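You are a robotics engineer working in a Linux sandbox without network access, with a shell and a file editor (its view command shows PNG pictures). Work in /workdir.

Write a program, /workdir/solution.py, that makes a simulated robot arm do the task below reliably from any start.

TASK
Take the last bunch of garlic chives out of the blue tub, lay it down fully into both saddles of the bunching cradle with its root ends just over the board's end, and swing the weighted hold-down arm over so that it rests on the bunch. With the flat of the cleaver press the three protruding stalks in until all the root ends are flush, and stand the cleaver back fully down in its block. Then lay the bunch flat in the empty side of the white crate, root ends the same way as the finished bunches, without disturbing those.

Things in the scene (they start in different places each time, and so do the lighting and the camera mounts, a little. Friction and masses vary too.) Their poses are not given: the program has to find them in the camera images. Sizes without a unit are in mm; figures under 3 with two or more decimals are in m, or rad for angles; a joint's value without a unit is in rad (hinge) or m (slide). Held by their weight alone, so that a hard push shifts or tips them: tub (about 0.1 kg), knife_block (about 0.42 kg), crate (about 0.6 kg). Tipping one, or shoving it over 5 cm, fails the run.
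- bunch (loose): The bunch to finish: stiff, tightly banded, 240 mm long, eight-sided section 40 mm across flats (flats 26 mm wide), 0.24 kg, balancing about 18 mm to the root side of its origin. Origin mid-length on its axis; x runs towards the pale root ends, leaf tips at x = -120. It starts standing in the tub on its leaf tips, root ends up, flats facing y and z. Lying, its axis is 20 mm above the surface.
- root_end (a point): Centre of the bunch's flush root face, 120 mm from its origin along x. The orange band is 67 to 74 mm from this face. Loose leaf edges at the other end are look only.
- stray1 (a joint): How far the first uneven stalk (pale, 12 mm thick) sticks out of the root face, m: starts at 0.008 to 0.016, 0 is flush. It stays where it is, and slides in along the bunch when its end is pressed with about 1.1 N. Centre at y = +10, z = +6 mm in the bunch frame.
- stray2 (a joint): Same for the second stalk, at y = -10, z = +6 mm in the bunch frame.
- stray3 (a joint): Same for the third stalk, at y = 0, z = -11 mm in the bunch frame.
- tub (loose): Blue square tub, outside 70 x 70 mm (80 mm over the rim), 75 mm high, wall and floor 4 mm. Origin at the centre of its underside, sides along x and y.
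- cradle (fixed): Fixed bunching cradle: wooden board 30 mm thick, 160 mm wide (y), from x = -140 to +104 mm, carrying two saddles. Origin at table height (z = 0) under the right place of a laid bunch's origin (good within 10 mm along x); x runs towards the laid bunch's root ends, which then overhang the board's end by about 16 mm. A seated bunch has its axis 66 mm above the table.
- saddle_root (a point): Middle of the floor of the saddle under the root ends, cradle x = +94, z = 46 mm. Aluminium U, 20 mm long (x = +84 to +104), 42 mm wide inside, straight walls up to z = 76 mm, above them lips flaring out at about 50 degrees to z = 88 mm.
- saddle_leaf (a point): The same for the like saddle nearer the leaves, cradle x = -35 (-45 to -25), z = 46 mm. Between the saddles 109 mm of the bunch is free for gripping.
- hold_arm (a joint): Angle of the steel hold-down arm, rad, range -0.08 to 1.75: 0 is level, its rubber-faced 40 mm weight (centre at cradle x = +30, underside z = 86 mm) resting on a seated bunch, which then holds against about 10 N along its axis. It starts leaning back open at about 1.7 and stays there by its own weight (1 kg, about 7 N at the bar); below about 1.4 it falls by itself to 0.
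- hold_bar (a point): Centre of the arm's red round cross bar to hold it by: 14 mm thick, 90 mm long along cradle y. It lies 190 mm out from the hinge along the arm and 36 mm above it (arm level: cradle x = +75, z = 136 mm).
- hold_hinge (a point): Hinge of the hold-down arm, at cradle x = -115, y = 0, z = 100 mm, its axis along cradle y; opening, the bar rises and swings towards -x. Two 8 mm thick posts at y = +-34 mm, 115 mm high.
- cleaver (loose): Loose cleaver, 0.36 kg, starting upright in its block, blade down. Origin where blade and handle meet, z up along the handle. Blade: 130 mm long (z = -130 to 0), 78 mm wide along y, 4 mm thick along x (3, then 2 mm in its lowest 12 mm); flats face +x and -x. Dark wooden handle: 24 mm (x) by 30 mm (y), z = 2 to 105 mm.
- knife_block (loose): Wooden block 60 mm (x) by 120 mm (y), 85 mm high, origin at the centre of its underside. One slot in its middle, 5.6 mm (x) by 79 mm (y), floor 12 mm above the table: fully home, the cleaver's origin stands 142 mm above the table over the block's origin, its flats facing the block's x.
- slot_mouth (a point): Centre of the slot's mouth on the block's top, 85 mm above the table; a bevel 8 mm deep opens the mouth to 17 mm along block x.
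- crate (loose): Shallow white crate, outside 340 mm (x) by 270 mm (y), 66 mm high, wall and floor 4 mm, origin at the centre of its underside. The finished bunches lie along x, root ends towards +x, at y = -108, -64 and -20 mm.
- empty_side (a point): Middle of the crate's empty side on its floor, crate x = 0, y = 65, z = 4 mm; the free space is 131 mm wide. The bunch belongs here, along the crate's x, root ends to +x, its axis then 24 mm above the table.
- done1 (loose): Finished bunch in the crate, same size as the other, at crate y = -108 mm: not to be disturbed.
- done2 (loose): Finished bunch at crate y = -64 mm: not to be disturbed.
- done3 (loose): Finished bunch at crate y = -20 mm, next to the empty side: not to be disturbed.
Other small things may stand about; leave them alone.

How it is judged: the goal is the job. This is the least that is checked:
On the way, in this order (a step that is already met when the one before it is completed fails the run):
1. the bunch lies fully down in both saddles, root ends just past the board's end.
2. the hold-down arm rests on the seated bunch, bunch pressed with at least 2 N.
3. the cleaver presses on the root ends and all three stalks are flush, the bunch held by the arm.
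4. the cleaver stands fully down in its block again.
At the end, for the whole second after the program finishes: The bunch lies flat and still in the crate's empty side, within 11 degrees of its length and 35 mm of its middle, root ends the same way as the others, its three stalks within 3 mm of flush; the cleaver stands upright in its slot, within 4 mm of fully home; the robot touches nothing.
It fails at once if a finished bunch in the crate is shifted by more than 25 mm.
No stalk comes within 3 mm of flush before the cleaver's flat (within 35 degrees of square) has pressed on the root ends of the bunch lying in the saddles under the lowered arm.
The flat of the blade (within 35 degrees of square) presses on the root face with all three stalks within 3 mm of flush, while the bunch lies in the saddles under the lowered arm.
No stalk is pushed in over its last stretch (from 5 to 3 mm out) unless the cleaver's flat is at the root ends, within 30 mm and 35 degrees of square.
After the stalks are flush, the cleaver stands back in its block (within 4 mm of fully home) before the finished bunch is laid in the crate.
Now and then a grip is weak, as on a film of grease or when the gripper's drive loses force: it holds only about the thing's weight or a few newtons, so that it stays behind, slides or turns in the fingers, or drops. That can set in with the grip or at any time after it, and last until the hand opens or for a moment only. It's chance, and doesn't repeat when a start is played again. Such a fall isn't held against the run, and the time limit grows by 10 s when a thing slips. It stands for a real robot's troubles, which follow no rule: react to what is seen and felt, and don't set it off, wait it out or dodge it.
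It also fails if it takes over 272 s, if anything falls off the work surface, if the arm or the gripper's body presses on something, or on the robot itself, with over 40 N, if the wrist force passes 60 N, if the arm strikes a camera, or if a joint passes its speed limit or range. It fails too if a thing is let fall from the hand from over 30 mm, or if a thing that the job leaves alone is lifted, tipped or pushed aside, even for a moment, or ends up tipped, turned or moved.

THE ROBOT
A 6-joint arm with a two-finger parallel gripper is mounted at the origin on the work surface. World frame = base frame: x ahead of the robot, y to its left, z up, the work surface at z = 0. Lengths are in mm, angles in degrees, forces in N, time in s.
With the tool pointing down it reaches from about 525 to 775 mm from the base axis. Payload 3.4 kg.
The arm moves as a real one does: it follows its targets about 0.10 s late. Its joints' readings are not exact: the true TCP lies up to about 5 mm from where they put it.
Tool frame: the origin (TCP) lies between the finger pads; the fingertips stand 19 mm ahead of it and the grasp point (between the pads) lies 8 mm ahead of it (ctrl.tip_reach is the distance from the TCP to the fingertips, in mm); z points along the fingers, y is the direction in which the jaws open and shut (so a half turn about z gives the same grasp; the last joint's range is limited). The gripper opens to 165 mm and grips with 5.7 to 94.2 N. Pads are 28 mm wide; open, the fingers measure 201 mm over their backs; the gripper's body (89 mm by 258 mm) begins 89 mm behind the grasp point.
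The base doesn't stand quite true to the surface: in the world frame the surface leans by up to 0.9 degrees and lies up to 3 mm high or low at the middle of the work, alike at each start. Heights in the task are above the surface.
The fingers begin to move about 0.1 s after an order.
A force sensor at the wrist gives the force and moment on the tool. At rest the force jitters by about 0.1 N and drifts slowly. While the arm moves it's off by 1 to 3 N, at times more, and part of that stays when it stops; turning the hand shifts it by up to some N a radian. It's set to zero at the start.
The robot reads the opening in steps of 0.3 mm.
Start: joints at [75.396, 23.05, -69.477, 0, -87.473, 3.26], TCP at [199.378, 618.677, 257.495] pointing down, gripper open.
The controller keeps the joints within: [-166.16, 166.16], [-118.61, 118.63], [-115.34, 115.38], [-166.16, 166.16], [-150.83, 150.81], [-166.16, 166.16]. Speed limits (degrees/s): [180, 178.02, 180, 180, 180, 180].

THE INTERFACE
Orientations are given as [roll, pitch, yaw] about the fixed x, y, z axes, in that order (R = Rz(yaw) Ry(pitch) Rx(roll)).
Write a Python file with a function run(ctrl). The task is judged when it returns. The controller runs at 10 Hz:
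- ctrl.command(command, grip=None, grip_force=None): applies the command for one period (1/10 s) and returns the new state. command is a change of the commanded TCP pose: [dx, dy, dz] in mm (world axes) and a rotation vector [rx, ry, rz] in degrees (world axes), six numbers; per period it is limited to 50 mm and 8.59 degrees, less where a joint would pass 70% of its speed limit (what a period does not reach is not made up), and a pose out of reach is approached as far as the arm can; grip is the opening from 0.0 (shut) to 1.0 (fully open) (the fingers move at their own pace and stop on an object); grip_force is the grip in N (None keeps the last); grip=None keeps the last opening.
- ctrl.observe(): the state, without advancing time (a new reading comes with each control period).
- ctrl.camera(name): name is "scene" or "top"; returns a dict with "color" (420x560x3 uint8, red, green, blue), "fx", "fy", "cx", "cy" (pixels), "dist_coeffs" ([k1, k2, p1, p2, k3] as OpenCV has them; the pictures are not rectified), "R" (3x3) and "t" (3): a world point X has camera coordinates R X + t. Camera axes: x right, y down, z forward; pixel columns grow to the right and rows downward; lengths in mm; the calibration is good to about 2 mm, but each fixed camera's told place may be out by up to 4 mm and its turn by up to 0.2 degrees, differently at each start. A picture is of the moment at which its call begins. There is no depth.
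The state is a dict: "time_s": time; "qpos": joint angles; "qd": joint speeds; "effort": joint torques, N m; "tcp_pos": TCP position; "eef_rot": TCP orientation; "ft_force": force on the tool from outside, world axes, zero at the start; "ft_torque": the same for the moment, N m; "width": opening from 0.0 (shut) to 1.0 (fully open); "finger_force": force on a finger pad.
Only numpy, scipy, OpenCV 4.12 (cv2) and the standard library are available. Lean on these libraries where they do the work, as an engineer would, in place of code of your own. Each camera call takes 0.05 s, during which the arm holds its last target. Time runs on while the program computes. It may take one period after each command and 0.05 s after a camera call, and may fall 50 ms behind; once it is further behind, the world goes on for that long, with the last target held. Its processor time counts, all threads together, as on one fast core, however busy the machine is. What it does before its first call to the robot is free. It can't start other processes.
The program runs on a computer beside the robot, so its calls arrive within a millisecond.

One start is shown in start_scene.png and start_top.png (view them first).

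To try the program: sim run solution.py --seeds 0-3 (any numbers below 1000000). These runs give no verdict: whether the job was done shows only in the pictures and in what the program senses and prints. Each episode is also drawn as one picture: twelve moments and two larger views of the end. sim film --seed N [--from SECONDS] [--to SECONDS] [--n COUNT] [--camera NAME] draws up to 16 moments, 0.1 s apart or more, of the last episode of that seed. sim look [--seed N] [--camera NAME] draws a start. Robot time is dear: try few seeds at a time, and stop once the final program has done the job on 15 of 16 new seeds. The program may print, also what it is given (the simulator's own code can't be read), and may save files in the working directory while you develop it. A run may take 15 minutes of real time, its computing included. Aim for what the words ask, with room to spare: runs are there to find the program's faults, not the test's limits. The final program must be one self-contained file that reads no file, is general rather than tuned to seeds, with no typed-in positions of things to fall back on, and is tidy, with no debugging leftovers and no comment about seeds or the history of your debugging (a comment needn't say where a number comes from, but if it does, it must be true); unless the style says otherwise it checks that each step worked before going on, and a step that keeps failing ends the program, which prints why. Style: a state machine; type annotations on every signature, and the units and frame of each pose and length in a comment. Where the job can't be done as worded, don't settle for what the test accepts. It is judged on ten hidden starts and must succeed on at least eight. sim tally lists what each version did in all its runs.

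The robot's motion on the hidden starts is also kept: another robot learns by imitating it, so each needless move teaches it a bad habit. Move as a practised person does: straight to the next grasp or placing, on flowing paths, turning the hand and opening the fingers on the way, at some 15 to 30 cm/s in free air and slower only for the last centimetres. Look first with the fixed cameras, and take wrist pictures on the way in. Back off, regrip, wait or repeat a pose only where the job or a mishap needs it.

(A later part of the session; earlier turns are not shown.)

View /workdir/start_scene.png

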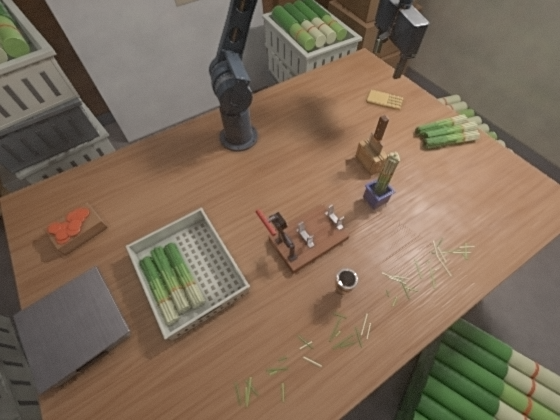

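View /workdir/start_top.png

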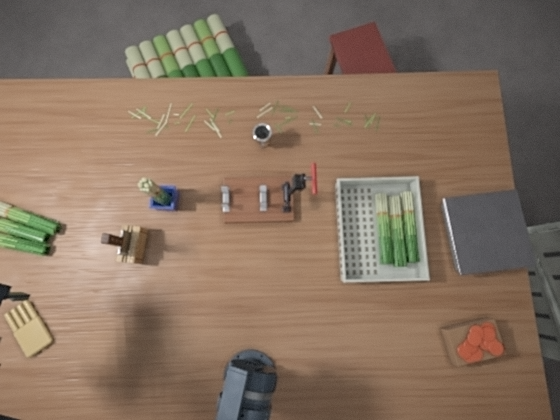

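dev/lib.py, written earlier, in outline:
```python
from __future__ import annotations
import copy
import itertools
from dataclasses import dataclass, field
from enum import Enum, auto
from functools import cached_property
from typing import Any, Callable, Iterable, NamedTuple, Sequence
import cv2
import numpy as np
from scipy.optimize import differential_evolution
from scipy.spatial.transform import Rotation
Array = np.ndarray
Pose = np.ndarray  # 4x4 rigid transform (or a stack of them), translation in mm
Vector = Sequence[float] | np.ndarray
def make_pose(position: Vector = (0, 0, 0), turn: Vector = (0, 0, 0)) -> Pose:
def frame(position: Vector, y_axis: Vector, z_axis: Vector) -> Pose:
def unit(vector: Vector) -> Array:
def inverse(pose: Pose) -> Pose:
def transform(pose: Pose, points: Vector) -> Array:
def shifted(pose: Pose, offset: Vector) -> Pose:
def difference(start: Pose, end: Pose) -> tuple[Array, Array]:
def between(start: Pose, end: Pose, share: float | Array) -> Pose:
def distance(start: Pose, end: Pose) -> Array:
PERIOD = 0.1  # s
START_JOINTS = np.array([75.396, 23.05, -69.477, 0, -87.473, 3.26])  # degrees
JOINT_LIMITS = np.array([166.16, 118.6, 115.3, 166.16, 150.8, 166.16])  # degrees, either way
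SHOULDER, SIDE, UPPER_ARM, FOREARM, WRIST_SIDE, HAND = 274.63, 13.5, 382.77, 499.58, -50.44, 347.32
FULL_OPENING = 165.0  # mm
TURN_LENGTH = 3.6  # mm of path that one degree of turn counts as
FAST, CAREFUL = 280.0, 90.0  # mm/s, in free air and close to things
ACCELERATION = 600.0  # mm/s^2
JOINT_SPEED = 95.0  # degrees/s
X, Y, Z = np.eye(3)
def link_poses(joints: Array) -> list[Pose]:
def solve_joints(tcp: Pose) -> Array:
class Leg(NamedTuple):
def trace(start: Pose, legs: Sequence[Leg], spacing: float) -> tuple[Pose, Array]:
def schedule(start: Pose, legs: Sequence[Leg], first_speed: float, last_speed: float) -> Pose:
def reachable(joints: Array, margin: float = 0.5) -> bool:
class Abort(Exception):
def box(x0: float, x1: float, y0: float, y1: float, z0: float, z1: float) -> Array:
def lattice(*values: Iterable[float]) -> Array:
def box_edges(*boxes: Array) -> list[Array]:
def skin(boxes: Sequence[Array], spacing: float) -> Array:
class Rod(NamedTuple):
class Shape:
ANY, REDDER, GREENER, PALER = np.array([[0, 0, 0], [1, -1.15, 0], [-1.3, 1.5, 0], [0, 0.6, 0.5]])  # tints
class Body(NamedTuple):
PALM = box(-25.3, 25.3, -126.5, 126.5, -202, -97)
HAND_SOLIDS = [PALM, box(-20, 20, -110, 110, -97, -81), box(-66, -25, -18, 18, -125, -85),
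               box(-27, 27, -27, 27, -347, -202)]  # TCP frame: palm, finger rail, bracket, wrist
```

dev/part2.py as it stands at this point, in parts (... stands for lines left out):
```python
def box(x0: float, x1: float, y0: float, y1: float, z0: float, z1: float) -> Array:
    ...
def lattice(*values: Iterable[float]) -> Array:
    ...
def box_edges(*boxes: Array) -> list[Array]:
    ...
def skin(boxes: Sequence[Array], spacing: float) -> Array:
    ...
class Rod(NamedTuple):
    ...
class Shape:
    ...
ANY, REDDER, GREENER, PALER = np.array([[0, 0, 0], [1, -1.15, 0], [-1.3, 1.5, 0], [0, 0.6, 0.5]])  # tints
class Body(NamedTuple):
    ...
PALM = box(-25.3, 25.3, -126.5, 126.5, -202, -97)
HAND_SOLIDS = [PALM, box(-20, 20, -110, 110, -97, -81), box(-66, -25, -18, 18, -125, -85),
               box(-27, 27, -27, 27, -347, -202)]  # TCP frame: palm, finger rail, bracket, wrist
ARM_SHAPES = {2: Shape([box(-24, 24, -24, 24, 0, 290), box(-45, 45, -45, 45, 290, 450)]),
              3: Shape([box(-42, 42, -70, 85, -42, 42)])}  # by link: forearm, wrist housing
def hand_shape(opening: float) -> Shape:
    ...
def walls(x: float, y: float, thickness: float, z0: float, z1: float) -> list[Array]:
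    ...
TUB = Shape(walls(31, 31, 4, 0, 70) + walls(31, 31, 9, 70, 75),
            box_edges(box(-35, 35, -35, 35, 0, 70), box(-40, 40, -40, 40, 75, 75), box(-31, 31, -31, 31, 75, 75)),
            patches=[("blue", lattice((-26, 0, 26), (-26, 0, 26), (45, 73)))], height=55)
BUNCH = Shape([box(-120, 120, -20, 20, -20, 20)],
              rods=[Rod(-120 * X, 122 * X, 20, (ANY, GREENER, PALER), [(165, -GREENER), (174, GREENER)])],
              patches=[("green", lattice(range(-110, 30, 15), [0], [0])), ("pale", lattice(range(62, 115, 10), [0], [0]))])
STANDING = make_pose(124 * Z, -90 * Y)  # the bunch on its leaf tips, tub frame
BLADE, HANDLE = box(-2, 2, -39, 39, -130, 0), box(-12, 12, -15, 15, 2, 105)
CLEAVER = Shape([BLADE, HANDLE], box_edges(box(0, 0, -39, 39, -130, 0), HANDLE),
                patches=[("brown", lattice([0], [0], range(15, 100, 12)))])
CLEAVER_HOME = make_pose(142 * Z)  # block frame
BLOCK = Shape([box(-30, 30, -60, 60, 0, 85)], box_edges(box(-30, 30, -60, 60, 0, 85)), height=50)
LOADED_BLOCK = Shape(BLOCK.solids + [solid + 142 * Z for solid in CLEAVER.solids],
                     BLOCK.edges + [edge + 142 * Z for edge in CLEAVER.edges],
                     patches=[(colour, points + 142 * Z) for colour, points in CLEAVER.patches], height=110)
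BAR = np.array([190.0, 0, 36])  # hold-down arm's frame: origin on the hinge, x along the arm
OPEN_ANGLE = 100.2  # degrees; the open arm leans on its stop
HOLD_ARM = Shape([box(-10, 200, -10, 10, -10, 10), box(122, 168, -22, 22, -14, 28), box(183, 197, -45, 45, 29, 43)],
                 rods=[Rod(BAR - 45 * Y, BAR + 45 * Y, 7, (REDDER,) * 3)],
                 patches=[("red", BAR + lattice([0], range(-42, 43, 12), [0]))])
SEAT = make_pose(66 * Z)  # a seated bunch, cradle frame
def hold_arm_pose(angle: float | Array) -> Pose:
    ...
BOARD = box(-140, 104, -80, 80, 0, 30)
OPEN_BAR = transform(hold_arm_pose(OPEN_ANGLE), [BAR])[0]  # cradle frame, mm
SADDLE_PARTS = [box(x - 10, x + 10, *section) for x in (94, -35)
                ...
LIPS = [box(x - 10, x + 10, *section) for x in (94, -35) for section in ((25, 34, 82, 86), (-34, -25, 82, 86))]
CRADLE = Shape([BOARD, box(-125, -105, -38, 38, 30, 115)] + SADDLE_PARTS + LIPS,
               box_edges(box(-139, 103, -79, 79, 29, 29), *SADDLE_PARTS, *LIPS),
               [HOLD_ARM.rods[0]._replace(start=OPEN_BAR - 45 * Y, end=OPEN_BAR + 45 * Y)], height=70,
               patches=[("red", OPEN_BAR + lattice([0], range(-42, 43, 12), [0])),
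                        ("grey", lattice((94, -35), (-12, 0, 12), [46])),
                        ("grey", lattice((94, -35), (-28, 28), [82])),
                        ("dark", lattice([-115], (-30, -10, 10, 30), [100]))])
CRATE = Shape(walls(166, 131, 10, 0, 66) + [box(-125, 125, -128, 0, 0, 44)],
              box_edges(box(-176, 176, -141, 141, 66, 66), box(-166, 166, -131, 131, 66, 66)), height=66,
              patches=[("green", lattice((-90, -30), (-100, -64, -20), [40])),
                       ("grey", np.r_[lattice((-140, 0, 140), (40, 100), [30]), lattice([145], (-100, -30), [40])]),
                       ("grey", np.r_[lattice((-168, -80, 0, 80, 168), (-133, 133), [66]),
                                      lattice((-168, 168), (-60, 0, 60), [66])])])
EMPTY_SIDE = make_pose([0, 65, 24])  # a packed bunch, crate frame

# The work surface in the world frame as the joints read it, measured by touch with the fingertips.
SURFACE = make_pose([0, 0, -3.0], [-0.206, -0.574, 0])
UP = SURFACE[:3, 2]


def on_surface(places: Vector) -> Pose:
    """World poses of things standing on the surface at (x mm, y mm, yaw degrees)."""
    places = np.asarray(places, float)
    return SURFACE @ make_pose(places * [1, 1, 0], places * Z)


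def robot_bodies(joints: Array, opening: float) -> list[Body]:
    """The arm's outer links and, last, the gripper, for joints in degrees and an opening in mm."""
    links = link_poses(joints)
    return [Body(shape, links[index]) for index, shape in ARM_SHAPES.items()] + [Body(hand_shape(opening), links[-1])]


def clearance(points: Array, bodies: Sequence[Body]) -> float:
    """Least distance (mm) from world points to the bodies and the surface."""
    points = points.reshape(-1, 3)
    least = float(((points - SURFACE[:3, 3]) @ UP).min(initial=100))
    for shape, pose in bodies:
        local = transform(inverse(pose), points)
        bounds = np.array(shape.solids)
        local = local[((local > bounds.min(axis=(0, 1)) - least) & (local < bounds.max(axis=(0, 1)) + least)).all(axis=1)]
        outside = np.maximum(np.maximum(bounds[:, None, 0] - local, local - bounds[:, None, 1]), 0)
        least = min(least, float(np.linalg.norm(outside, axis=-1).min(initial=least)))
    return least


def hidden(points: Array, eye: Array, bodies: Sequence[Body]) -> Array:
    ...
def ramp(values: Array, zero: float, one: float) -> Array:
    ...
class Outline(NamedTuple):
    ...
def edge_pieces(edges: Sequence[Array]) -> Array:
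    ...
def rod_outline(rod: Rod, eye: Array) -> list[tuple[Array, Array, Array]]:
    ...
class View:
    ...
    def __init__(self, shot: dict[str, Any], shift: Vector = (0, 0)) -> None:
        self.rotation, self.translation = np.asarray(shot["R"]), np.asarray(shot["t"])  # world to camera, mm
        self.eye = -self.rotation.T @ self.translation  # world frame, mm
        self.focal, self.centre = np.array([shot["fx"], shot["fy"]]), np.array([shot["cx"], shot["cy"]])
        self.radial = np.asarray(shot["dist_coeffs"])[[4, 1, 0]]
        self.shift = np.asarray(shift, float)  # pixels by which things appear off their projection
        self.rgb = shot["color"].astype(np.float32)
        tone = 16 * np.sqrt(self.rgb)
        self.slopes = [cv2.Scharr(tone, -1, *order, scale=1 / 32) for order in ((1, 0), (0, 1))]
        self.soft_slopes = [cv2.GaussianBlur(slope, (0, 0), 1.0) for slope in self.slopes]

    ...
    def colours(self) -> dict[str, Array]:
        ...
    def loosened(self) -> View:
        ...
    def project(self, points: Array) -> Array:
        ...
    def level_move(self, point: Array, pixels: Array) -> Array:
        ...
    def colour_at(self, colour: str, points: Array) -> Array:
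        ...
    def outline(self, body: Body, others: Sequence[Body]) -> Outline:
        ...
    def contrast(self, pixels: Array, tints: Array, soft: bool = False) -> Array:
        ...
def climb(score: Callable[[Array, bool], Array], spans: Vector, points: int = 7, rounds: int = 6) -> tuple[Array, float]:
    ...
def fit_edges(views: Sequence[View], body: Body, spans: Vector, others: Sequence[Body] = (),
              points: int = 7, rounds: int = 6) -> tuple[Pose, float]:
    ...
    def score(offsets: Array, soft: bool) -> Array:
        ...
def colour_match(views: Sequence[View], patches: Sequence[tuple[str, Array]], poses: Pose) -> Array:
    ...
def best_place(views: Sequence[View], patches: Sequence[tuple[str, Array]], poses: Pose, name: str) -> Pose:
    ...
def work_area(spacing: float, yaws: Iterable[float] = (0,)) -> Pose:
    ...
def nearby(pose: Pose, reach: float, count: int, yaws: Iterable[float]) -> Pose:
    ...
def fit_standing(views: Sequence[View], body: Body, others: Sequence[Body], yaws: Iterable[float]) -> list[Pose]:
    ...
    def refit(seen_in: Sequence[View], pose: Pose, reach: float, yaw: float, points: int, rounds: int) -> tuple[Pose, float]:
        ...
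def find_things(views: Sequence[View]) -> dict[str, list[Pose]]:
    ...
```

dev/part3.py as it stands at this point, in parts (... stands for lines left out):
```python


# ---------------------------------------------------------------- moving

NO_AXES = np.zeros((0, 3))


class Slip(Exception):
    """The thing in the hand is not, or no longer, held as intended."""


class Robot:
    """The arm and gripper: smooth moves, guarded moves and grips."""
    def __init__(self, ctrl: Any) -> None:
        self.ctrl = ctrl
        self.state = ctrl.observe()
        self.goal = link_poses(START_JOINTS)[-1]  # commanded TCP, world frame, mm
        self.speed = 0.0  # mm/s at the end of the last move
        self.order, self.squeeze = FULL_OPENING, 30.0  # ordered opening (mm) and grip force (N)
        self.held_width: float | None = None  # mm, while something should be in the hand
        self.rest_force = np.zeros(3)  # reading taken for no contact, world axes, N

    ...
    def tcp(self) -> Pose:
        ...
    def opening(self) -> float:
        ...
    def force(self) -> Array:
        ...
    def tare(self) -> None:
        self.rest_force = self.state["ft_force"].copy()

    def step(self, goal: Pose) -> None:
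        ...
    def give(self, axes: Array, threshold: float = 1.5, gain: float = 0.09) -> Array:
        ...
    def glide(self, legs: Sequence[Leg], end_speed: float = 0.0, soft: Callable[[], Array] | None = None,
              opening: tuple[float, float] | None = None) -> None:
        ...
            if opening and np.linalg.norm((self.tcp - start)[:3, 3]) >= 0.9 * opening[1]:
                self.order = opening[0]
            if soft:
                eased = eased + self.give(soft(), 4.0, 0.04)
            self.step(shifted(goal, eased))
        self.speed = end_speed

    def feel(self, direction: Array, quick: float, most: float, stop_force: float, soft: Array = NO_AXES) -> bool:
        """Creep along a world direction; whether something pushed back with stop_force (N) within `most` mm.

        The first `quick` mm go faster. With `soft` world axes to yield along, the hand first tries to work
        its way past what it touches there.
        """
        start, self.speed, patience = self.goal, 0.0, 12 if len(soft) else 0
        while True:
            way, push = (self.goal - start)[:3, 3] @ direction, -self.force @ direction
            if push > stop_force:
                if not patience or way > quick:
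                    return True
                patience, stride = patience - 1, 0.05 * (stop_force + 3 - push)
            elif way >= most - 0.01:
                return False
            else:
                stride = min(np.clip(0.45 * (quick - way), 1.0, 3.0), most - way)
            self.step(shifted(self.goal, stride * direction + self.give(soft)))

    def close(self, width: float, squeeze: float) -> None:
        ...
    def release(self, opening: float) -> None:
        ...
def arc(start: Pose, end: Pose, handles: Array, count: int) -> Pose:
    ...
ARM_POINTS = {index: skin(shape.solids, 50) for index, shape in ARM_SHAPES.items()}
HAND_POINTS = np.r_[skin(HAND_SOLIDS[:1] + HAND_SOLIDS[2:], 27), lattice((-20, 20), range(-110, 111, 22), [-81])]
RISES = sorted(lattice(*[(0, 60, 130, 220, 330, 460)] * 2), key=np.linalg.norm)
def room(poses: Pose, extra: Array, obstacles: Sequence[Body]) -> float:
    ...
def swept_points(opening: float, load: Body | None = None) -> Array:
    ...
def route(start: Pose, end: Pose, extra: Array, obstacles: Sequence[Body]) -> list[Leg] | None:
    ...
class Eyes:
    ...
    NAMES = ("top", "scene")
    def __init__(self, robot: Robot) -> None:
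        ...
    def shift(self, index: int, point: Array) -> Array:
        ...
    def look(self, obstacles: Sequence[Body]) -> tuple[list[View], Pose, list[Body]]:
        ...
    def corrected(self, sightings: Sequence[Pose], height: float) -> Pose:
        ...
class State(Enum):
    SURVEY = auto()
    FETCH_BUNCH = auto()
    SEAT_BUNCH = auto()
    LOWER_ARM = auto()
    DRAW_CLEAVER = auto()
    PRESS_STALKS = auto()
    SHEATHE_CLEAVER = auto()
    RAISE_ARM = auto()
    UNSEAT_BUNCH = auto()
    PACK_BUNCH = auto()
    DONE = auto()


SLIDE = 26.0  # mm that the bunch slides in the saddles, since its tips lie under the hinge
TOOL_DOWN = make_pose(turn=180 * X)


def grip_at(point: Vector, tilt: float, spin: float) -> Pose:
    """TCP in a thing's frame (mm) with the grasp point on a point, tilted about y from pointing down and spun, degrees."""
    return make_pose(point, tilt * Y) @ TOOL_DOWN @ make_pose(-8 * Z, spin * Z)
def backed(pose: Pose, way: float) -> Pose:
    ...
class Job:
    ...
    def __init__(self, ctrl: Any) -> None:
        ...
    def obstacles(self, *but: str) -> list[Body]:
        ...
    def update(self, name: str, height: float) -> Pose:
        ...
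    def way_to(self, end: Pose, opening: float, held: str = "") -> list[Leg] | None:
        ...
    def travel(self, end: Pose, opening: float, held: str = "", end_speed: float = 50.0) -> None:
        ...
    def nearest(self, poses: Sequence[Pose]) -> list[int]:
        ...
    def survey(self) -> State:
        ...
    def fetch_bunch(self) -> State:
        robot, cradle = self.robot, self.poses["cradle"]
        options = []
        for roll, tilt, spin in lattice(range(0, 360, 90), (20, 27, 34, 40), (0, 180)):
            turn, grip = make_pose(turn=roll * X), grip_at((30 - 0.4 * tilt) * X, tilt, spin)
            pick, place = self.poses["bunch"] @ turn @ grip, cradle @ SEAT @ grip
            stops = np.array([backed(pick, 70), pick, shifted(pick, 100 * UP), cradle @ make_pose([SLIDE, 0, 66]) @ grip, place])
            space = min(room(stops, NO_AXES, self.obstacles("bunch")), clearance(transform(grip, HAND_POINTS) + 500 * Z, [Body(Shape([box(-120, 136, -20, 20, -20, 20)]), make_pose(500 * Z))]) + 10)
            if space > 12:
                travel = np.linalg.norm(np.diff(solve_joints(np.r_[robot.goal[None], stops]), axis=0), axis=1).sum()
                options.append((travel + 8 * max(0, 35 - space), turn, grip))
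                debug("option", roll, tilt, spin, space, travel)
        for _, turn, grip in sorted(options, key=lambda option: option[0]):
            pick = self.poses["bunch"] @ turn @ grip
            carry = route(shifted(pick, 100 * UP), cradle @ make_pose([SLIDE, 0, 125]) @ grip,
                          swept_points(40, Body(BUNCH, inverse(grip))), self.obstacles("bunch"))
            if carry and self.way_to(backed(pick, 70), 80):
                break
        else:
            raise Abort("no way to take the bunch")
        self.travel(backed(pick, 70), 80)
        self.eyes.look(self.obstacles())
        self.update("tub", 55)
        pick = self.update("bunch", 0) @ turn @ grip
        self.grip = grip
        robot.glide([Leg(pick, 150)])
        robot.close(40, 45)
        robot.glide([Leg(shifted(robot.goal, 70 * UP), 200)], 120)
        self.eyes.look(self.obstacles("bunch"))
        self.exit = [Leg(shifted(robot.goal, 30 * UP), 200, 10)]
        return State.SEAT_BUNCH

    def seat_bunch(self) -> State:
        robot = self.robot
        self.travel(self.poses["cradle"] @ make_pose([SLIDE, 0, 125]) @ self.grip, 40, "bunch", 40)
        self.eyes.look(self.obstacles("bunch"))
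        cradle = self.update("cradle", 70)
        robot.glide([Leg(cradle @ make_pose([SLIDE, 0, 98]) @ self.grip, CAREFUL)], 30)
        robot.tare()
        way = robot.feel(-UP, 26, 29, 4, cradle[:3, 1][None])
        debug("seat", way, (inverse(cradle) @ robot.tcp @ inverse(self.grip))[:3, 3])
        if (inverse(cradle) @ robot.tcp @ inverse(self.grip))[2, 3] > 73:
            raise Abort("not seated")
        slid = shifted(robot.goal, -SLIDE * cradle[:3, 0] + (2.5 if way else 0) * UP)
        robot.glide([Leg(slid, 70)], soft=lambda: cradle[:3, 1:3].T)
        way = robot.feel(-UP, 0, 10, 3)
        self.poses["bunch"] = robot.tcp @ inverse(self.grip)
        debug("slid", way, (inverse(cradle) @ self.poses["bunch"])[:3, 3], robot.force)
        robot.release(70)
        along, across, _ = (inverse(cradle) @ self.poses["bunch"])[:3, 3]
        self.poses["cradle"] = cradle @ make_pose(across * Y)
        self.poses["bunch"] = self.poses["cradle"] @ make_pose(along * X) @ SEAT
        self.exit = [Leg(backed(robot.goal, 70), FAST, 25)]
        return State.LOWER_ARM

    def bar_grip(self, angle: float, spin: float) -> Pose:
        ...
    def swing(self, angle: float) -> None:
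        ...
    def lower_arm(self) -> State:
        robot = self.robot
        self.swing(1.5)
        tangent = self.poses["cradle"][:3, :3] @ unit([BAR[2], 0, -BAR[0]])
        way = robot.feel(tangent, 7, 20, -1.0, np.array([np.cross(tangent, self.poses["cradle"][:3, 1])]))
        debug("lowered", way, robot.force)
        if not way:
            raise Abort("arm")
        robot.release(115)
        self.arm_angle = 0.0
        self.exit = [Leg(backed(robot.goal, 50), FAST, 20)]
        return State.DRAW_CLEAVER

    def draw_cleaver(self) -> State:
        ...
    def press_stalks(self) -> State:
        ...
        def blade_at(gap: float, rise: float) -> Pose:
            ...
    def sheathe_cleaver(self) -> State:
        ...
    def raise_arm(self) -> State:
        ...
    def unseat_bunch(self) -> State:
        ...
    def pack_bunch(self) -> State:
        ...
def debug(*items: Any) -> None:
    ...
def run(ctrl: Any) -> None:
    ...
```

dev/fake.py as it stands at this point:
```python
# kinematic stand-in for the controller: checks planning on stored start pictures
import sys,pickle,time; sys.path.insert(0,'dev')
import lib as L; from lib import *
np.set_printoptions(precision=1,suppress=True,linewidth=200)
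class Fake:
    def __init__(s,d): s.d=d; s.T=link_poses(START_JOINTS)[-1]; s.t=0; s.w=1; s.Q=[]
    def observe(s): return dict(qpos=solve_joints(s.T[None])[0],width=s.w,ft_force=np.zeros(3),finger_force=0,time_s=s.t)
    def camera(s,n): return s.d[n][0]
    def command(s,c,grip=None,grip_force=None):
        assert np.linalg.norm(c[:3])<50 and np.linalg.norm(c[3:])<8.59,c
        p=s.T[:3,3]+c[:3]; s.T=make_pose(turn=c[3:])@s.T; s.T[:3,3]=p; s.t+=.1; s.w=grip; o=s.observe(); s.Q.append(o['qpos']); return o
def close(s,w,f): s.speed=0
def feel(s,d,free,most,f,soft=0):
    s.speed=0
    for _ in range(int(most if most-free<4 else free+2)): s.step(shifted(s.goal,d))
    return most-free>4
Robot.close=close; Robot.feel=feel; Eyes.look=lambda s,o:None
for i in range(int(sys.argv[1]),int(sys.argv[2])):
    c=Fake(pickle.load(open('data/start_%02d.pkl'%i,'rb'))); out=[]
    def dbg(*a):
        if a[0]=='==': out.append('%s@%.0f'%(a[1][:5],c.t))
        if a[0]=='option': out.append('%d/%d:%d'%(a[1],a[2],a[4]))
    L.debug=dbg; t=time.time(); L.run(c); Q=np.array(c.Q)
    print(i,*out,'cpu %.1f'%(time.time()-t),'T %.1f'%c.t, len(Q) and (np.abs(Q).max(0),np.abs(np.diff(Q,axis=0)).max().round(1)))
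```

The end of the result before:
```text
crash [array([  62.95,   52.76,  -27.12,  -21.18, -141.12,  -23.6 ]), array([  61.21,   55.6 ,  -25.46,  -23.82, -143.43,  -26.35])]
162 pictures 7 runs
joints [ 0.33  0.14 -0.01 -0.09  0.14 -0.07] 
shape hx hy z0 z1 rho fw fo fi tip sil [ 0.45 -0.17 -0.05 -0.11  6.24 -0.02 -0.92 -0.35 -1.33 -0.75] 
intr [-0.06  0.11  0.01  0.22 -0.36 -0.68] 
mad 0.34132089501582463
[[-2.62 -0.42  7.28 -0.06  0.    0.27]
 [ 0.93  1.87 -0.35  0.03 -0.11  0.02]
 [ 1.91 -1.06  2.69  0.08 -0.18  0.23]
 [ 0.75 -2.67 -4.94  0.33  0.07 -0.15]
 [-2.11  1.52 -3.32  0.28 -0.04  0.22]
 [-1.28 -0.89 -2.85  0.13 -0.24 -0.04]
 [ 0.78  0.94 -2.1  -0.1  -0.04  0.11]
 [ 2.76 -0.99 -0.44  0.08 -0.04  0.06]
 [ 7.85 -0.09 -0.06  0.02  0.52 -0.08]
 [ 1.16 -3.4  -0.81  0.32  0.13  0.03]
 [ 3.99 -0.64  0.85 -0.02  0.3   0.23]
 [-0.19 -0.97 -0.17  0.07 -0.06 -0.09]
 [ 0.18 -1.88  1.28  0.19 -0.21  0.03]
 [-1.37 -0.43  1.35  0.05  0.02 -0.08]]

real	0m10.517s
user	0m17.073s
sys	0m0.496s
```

```bash
cd /workdir; python3 - <<'E'
s=open('dev/part2.py').read()
s=s.replace('''self.rotation, self.translation = np.asarray(shot["R"]), np.asarray(shot["t"])  # world to camera, mm''','''self.rotation, self.translation = shot["R"] @ BASE_TURN[:3, :3], np.asarray(shot["t"])  # world to camera, mm''')
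s=s.replace("UP = SURFACE[:3, 2]\n","UP = SURFACE[:3, 2]\nBASE_TURN = make_pose(turn=0.45 * Z)  # the cameras show the arm turned this much further than its base joint reads\n")
open('dev/part2.py','w').write(s)
s=open('dev/part3.py').read()
s=s.replace('''    links = link_poses(joints)
    points = [transform(links[index], local) for index, local in ARM_POINTS.items()]
    return clearance(np.concatenate(points + [transform(poses, np.r_[HAND_POINTS, extra])], axis=1), obstacles)
''','''    links = link_poses(joints)
    points = [transform(links[index], local) for index, local in ARM_POINTS.items()]
    points = np.concatenate(points + [transform(poses, np.r_[HAND_POINTS, extra])], axis=1)
    palm = transform(inverse(links[2]) @ poses, PALM_POINTS)
    if (np.hypot(palm[..., 0], palm[..., 1])[palm[..., 2] > 0] < FOREARM_ROOM).any():
        return -1.0
    return min(clearance(points, obstacles), float(((points - SURFACE[:3, 3]) @ UP).min()))
''')
s=s.replace("RISES = ","PALM_POINTS = skin([PALM], 27)\nFOREARM_ROOM = 68.0  # mm that the palm keeps from the forearm's axis\nRISES = ")
s=s.replace('''soft: Array = NO_AXES) -> bool:''','''soft: Array = NO_AXES,
             pivot: Array | None = None) -> bool:''')
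s=s.replace('''            self.step(shifted(self.goal, stride * direction + self.give(soft)))
''','''            goal = shifted(self.goal, stride * direction + self.give(soft))
            if pivot is not None:
                twist = self.moment(pivot) @ direction
                turn = np.clip(0.7 * (twist - np.clip(twist, -0.12, 0.12)), -0.4, 0.4)
                goal = make_pose(pivot, turn * direction) @ make_pose(-pivot) @ goal
            self.step(goal)
''').replace("patience = self.goal, 0.0, 12 if","patience = self.goal, 0.0, 15 if").replace("0.05 * (stop_force + 3 - push)","0.05 * (stop_force + 6 - push)")
s=s.replace('''        self.rest_force = self.state["ft_force"].copy()
''','''        self.rest_force, self.rest_torque = self.state["ft_force"].copy(), self.state["ft_torque"].copy()

    def moment(self, point: Array) -> Array:
        """Moment on the tool since the last tare about a world point (mm), world axes, N m."""
        lever = transform(self.tcp, [SENSOR])[0] - point
        return self.state["ft_torque"] - self.rest_torque + np.cross(lever / 1000, self.force)
''').replace("self.rest_force = np.zeros(3)  # reading taken for no contact, world axes, N","self.rest_force, self.rest_torque = np.zeros((2, 3))  # readings taken for no contact, world axes")
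s=s.replace("NO_AXES = np.zeros((0, 3))\n","NO_AXES = np.zeros((0, 3))\nSENSOR = -212 * Z  # where the wrist sensor takes its moments, TCP frame, mm\n")
s=s.replace("robot.feel(-UP, 26, 29, 4, cradle[:3, 1][None])","robot.feel(-UP, 26, 29, 4, cradle[:3, 1][None], transform(cradle, [30 * X])[0])")
s=s.replace('''(inverse(cradle) @ robot.tcp @ inverse(self.grip))[:3, 3])
''','''*difference(SEAT, inverse(cradle) @ robot.tcp @ inverse(self.grip)))
''')
s=s.replace("clearance(transform(grip, HAND_POINTS) + 500 * Z, [Body(Shape([box(-120, 136, -20, 20, -20, 20)]), make_pose(500 * Z))])","clearance(transform(grip, HAND_POINTS), [Body(Shape([box(-120, 136, -20, 20, -20, 20)]), np.eye(4))])")
s=s.replace("self.swing(1.5)","self.swing(0.8)").replace("robot.feel(tangent, 7, 20,","robot.feel(tangent, 3, 16,")
open('dev/part3.py','w').write(s)
s=open('dev/part2.py').read()
s=s.replace('''to the bodies and the surface."""
    points = points.reshape(-1, 3)
    least = float(((points - SURFACE[:3, 3]) @ UP).min(initial=100))''','''to the bodies, up to 60."""
    points, least = points.reshape(-1, 3), 60.0''')
open('dev/part2.py','w').write(s)
s=open('dev/fake.py').read()
s=s.replace("soft=0)","soft=0,p=0)")
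open('dev/fake.py','w').write(s)
E
cat dev/core.py dev/part2.py dev/part3.py > dev/lib.py
python3 - <<'E'
import sys,pickle,glob; sys.path.insert(0,'dev')
from lib import *
def m(q):
    l=link_poses(np.array(q)); p=transform(inverse(l[2])@l[-1],PALM_POINTS); return np.hypot(p[...,0],p[...,1]).min()
print(m([[62.95,52.76,-27.12,-21.18,-141.12,-23.6]]),m([[61.21,55.6,-25.46,-23.82,-143.43,-26.35]]))
for f in glob.glob('data/run*'): print(f,m([e[3]['qpos'] for e in pickle.load(open(f,'rb')) if e[0]=='cmd']))
E
python3 dev/fake.py 0 20 | cut -c1-330 | sed 's/SEAT.*cpu/cpu/'
```

```text
50.32181031618515 41.802354973935486
data/run_68751_223229.pkl 80.92929554092805
data/run_75381_223346.pkl 61.66383794099206
data/run_100120_223350.pkl 117.83536743717835
data/run_78686_223369.pkl 53.60630856771529
data/run_81043_223378.pkl 93.41828490023317
data/run_68751_223083.pkl 102.32340090820988
data/run_83227_223341.pkl 41.80471845226456
data/run_102396_223373.pkl 89.98623041859173
data/run_68751_223153.pkl 103.57856127418333
Traceback (most recent call last):
  File "/workdir/dev/fake.py", line 23, in <module>
    L.debug=dbg; t=time.time(); L.run(c); Q=np.array(c.Q)
                                ~~~~~^^^
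  File "/workdir/dev/lib.py", line 1070, in run
    state = getattr(job, state.name.lower())()
  File "/workdir/dev/lib.py", line 917, in seat_bunch
    robot.tare()
    ~~~~~~~~~~^^
  File "/workdir/dev/lib.py", line 620, in tare
    self.rest_force, self.rest_torque = self.state["ft_force"].copy(), self.state["ft_torque"].copy()
                                                                       ~~~~~~~~~~^^^^^^^^^^^^^
KeyError: 'ft_torque'
```

```bash
cd /workdir; sed -i 's/ft_force=np.zeros(3),/ft_force=np.zeros(3),ft_torque=np.zeros(3),/' dev/fake.py; sed -i 's/FOREARM_ROOM = 68.0/FOREARM_ROOM = 60.0/' dev/part3.py; cat dev/core.py dev/part2.py dev/part3.py > dev/lib.py;python3 dev/fake.py 0 20 | cut -c1-330 | sed 's/SEAT.*cpu/cpu/'
```

```text
0 SURVE@0 FETCH@0 90/20:21 90/20:21 90/27:29 90/27:29 90/34:29 90/34:28 90/40:12 90/40:12 270/34:29 270/34:28 270/40:12 270/40:12 cpu 1.9 T 47.9 (array([ 75.3,  31.6, 111.6,  70.5, 103.8, 127.2]), np.float64(6.8))
1 SURVE@0 FETCH@0 90/27:27 90/27:27 90/34:42 90/34:28 90/40:35 90/40:18 270/34:18 270/34:18 270/40:18 270/40:18 cpu 2.0 T 51.0 (array([ 75.3,  31.3,  95.2,  53.4, 101.6, 125.6]), np.float64(6.0))
2 SURVE@0 FETCH@0 90/20:41 90/20:41 90/27:50 90/27:37 90/34:42 90/34:28 90/40:35 90/40:18 cpu 1.9 T 49.1 (array([ 75.2,  31.7,  96.7,  69.3, 100.7, 156. ]), np.float64(6.0))
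3 SURVE@0 FETCH@0 270/27:50 270/27:37 270/34:42 270/34:28 270/40:33 270/40:18 cpu 2.0 T 47.7 (array([ 75.4,  55. ,  99.8,  41.2, 125.4, 155.9]), np.float64(5.8))
4 SURVE@0 FETCH@0 90/20:20 90/20:20 90/27:20 90/27:20 270/27:32 270/27:32 cpu 2.0 T 47.9 (array([ 75.4,  55.6,  90.3,  42.2, 125.3, 150.2]), np.float64(5.7))
5 SURVE@0 FETCH@0 180/40:19 180/40:18 270/40:19 270/40:18 cpu 1.9 T 46.8 (array([ 75.3,  44.8,  91.6,  35.8, 122.9, 141. ]), np.float64(5.6))
6 SURVE@0 FETCH@0 90/20:30 90/20:30 90/27:50 90/27:37 90/34:42 90/34:28 90/40:35 90/40:18 cpu 1.9 T 49.2 (array([ 75.3,  35.1,  94.6,  60.9, 105. , 152.5]), np.float64(5.7))
7 SURVE@0 FETCH@0 90/20:37 90/20:37 90/27:49 90/27:37 90/34:42 90/34:28 90/40:33 90/40:18 cpu 1.9 T 48.5 (array([ 75.2,  39.6,  93.4,  59.8, 106.8, 145.2]), np.float64(5.7))
Stopped in FETCH_BUNCH: no way to take the bunch
8 SURVE@0 FETCH@0 cpu 1.4 T 0.0 0
9 SURVE@0 FETCH@0 90/20:56 90/20:46 90/27:50 90/27:37 90/34:42 90/34:28 cpu 2.0 T 49.3 (array([ 75.2,  28.4, 104.7,  75.1, 104.2, 142.4]), np.float64(6.6))
10 SURVE@0 FETCH@0 180/27:17 180/27:17 180/34:23 180/34:23 180/40:12 180/40:12 270/34:23 270/34:23 270/40:12 270/40:12 cpu 1.9 T 47.8 (array([ 75.3,  55.9,  89.8,  36.5, 133.9, 149.5]), np.float64(5.3))
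11 SURVE@0 FETCH@0 270/20:56 270/20:46 270/27:50 270/27:37 270/34:40 270/34:28 270/40:22 270/40:18 cpu 2.0 T 48.1 (array([ 75.4,  48. ,  98.8,  45.8, 119.3, 140. ]), np.float64(6.2))
12 SURVE@0 FETCH@0 90/20:39 90/20:46 90/27:48 90/27:37 90/34:42 90/34:28 90/40:35 90/40:18 270/20:32 270/20:32 270/27:32 270/27:32 270/34:32 270/34:28 270/40:33 270/40:18 cpu 1.8 T 48.8 (array([ 75.3,  45.6,  96.1,  58.7, 109.7, 151.4]), np.float64(5.7))
13 SURVE@0 FETCH@0 270/20:56 270/20:46 270/27:50 270/27:37 270/34:27 270/34:27 cpu 1.9 T 47.0 (array([ 75.4,  55.1,  90.3,  45.3, 121.9, 139. ]), np.float64(6.0))
14 SURVE@0 FETCH@0 90/20:35 90/20:35 90/27:50 90/27:37 90/34:42 90/34:28 90/40:35 90/40:18 270/40:35 270/40:18 cpu 1.9 T 49.6 (array([ 75.2,  31.4,  94.7,  66.1, 100.8, 151. ]), np.float64(5.9))
15 SURVE@0 FETCH@0 180/20:15 180/20:15 180/27:23 180/27:23 180/34:29 180/34:28 180/40:12 180/40:12 270/34:29 270/34:28 270/40:12 270/40:12 cpu 1.9 T 47.3 (array([ 75.3,  55.2,  91.8,  35.9, 133.7, 152.5]), np.float64(5.8))
16 SURVE@0 FETCH@0 90/20:27 90/20:27 90/27:45 90/27:37 90/34:42 90/34:28 90/40:35 90/40:18 cpu 1.9 T 49.9 (array([ 75.2,  29.1, 101.1,  73.5, 103.7, 145.3]), np.float64(6.4))
17 SURVE@0 FETCH@0 90/20:42 90/20:42 90/27:50 90/27:37 90/34:42 90/34:28 90/40:35 90/40:18 cpu 1.9 T 49.4 (array([ 75.3,  36.7,  92.9,  59.9, 106.2, 150.9]), np.float64(5.7))
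18 SURVE@0 FETCH@0 90/27:30 90/27:30 90/34:42 90/34:28 90/40:35 90/40:18 270/34:21 270/34:21 270/40:21 270/40:18 cpu 1.9 T 49.1 (array([ 75.3,  38. ,  94.8,  53.2, 101.7, 156.1]), np.float64(5.5))
19 SURVE@0 FETCH@0 90/20:24 90/20:24 90/27:50 90/27:37 90/34:42 90/34:28 90/40:35 90/40:18 cpu 1.9 T 49.2 (array([ 75.2,  31.3,  95. ,  69. , 100.4, 150.2]), np.float64(5.9))
```

```bash
cd /workdir; python3 - <<'E'
s=open('dev/part3.py').read()
a=s.index('        options = []');b=s.index('        self.travel(backed(pick, 70), 80)')
s=s[:a]+'''        table = lattice(range(0, 360, 90), SKEWS, (18, 3), (20, 27, 34, 40, 46), (0, 180))
        grips = np.array([grip_at(along * X, tilt, spin) for _, _, along, tilt, spin in table])
        picks = self.poses["bunch"] @ make_pose(turn=(table[:, :1] + table[:, 1:2]) * X) @ grips
        stops = np.stack([picks, shifted(picks, 100 * UP), cradle @ make_pose([SLIDE, 0, 66]) @ grips], axis=1)
        joints = solve_joints(stops.reshape(-1, 4, 4)).reshape(-1, 3, 6)
        cost = np.linalg.norm(joints[:, 0] - solve_joints(robot.goal[None]), axis=1) + np.linalg.norm(joints[:, 2] - joints[:, 0], axis=1)
        cost += 4 * np.abs(table[:, 1]) + np.abs(table[:, 2] - 18) + np.abs(table[:, 3] - 27)
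        options = []
        for index in np.argsort(cost):
            if options and cost[index] > min(options)[0] + 40:
                break
            if (np.abs(joints[index]) < JOINT_LIMITS - 3).all():
                space = min(room(stops[index], NO_AXES, self.obstacles("bunch")), 5 + clearance(transform(grips[index], HAND_POINTS), [Body(Shape([box(-120, 136, -20, 20, -20, 20)]), np.eye(4))]))
                if space > 8:
                    options.append((cost[index] + 10 * max(0, 30 - space), index, space))
        for _, index, space in sorted(options):
            grip, pick = grips[index], picks[index]
            turn = inverse(self.poses["bunch"]) @ pick @ inverse(grip)
            carry = route(shifted(pick, 100 * UP), cradle @ make_pose([SLIDE, 0, 125]) @ grip,
                          swept_points(40, Body(BUNCH, inverse(grip))), self.obstacles("bunch"))
            if carry and self.way_to(backed(pick, 70), 80):
                debug("choice", table[index], space, len(options))
                break
        else:
            raise Abort("no way to take the bunch")
'''+s[b:]
s=s.replace("SLIDE = 26.0","SKEWS = (0, -14, 14)\nSLIDE = 24.0")
open('dev/part3.py','w').write(s)
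s=open('dev/fake.py').read()
s=s.replace("if a[0]=='option': out.append('%d/%d:%d'%(a[1],a[2],a[4]))","if a[0]=='choice': out.append(str(a[1:]))")
open('dev/fake.py','w').write(s)
E
cat dev/core.py dev/part2.py dev/part3.py > dev/lib.py;python3 dev/fake.py 0 20 | cut -c1-330 | sed 's/SEAT.*cpu/cpu/'
```

```text
0 SURVE@0 FETCH@0 (array([ 90.,   0.,  18.,  27., 180.]), 28.13505540778265, 18) cpu 1.9 T 47.9 (array([ 75.3,  31.6, 111.6,  70.5, 103.8, 127.1]), np.float64(6.8))
1 SURVE@0 FETCH@0 (array([ 90.,   0.,  18.,  27., 180.]), 26.603194852370653, 27) cpu 1.8 T 48.8 (array([ 75.2,  30.1,  96.2,  65.1, 101.4, 154.7]), np.float64(5.9))
2 SURVE@0 FETCH@0 (array([ 90.,   0.,  18.,  27., 180.]), 37.90023376670811, 13) cpu 1.7 T 49.2 (array([ 75.3,  31.7,  96.7,  69.3, 101. , 156. ]), np.float64(6.0))
3 SURVE@0 FETCH@0 (array([270.,   0.,  18.,  27., 180.]), 37.90023376670811, 7) cpu 1.7 T 47.6 (array([ 75.4,  55.1,  99.8,  42.1, 126.8, 155.9]), np.float64(6.1))
4 SURVE@0 FETCH@0 (array([270.,   0.,  18.,  27., 180.]), 33.29883034588117, 16) cpu 1.7 T 47.8 (array([ 75.4,  55.7,  90.3,  43.1, 126.7, 150.2]), np.float64(6.0))
5 SURVE@0 FETCH@0 (array([  0., -14.,  18.,  27., 180.]), 37.90023376670811, 30) cpu 1.8 T 47.9 (array([ 77.7,  31.5, 107.7,  59.5, 101.8, 141. ]), np.float64(5.6))
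6 SURVE@0 FETCH@0 (array([ 90.,   0.,  18.,  27., 180.]), 37.90023376670811, 8) cpu 1.7 T 49.1 (array([ 75.3,  35.2,  94.6,  60.9, 105. , 152.5]), np.float64(5.7))
7 SURVE@0 FETCH@0 (array([ 90.,   0.,  18.,  27., 180.]), 37.90023376670811, 8) cpu 1.6 T 48.5 (array([ 75.2,  39.7,  93.4,  59.8, 106.8, 145.2]), np.float64(5.7))
8 SURVE@0 FETCH@0 (array([  0., -14.,  18.,  27., 180.]), 37.90023376670811, 27) cpu 1.9 T 47.4 (array([ 77.6,  26.6, 108.6,  60. , 101.5, 144.3]), np.float64(5.8))
9 SURVE@0 FETCH@0 (array([ 90.,   0.,  18.,  27., 180.]), 37.90023376670811, 8) cpu 1.7 T 49.3 (array([ 75.3,  28.4, 104.7,  75.1, 104.3, 142.4]), np.float64(6.6))
10 SURVE@0 FETCH@0 (array([180.,   0.,   3.,  34., 180.]), 25.19376261854957, 40) cpu 1.8 T 47.8 (array([ 75.3,  56.7,  89.8,  38.1, 137.7, 149.5]), np.float64(5.3))
11 SURVE@0 FETCH@0 (array([270.,   0.,  18.,  27., 180.]), 37.90023376670811, 8) cpu 1.7 T 48.0 (array([ 75.4,  48. ,  98.8,  45.8, 119.2, 140. ]), np.float64(6.2))
12 SURVE@0 FETCH@0 (array([ 90.,   0.,  18.,  27., 180.]), 37.90023376670811, 9) cpu 1.7 T 48.8 (array([ 75.3,  45.7,  96.1,  58.7, 109.7, 151.4]), np.float64(5.7))
13 SURVE@0 FETCH@0 (array([270.,   0.,  18.,  27., 180.]), 37.90023376670811, 8) cpu 1.7 T 47.1 (array([ 75.4,  55.1,  90.3,  46.1, 123.2, 139. ]), np.float64(6.2))
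14 SURVE@0 FETCH@0 (array([ 90.,   0.,  18.,  27., 180.]), 37.90023376670811, 11) cpu 1.6 T 49.5 (array([ 75.2,  31.5,  94.8,  66.1, 100.8, 151. ]), np.float64(5.9))
15 SURVE@0 FETCH@0 (array([180.,   0.,  18.,  34., 180.]), 25.19376261854957, 25) cpu 1.7 T 47.3 (array([ 75.3,  55.1,  91.8,  36. , 133.9, 152.5]), np.float64(5.8))
16 SURVE@0 FETCH@0 (array([ 90.,   0.,  18.,  27., 180.]), 37.90023376670811, 10) cpu 1.8 T 49.9 (array([ 75.3,  28.9, 101.1,  73.6, 103.7, 145.3]), np.float64(6.4))
17 SURVE@0 FETCH@0 (array([ 90.,   0.,  18.,  27., 180.]), 37.90023376670811, 8) cpu 1.8 T 49.3 (array([ 75.3,  36.8,  92.9,  59.8, 106.1, 150.9]), np.float64(5.7))
18 SURVE@0 FETCH@0 (array([ 90.,   0.,  18.,  27., 180.]), 30.338611524095757, 8) cpu 1.7 T 49.5 (array([ 75.2,  31.2,  94.8,  64.8, 101.5, 144.5]), np.float64(5.7))
19 SURVE@0 FETCH@0 (array([ 90.,   0.,  18.,  27., 180.]), 37.90023376670811, 13) cpu 1.8 T 49.2 (array([ 75.3,  31.2,  95. ,  69. , 101.3, 150.2]), np.float64(5.9))
```

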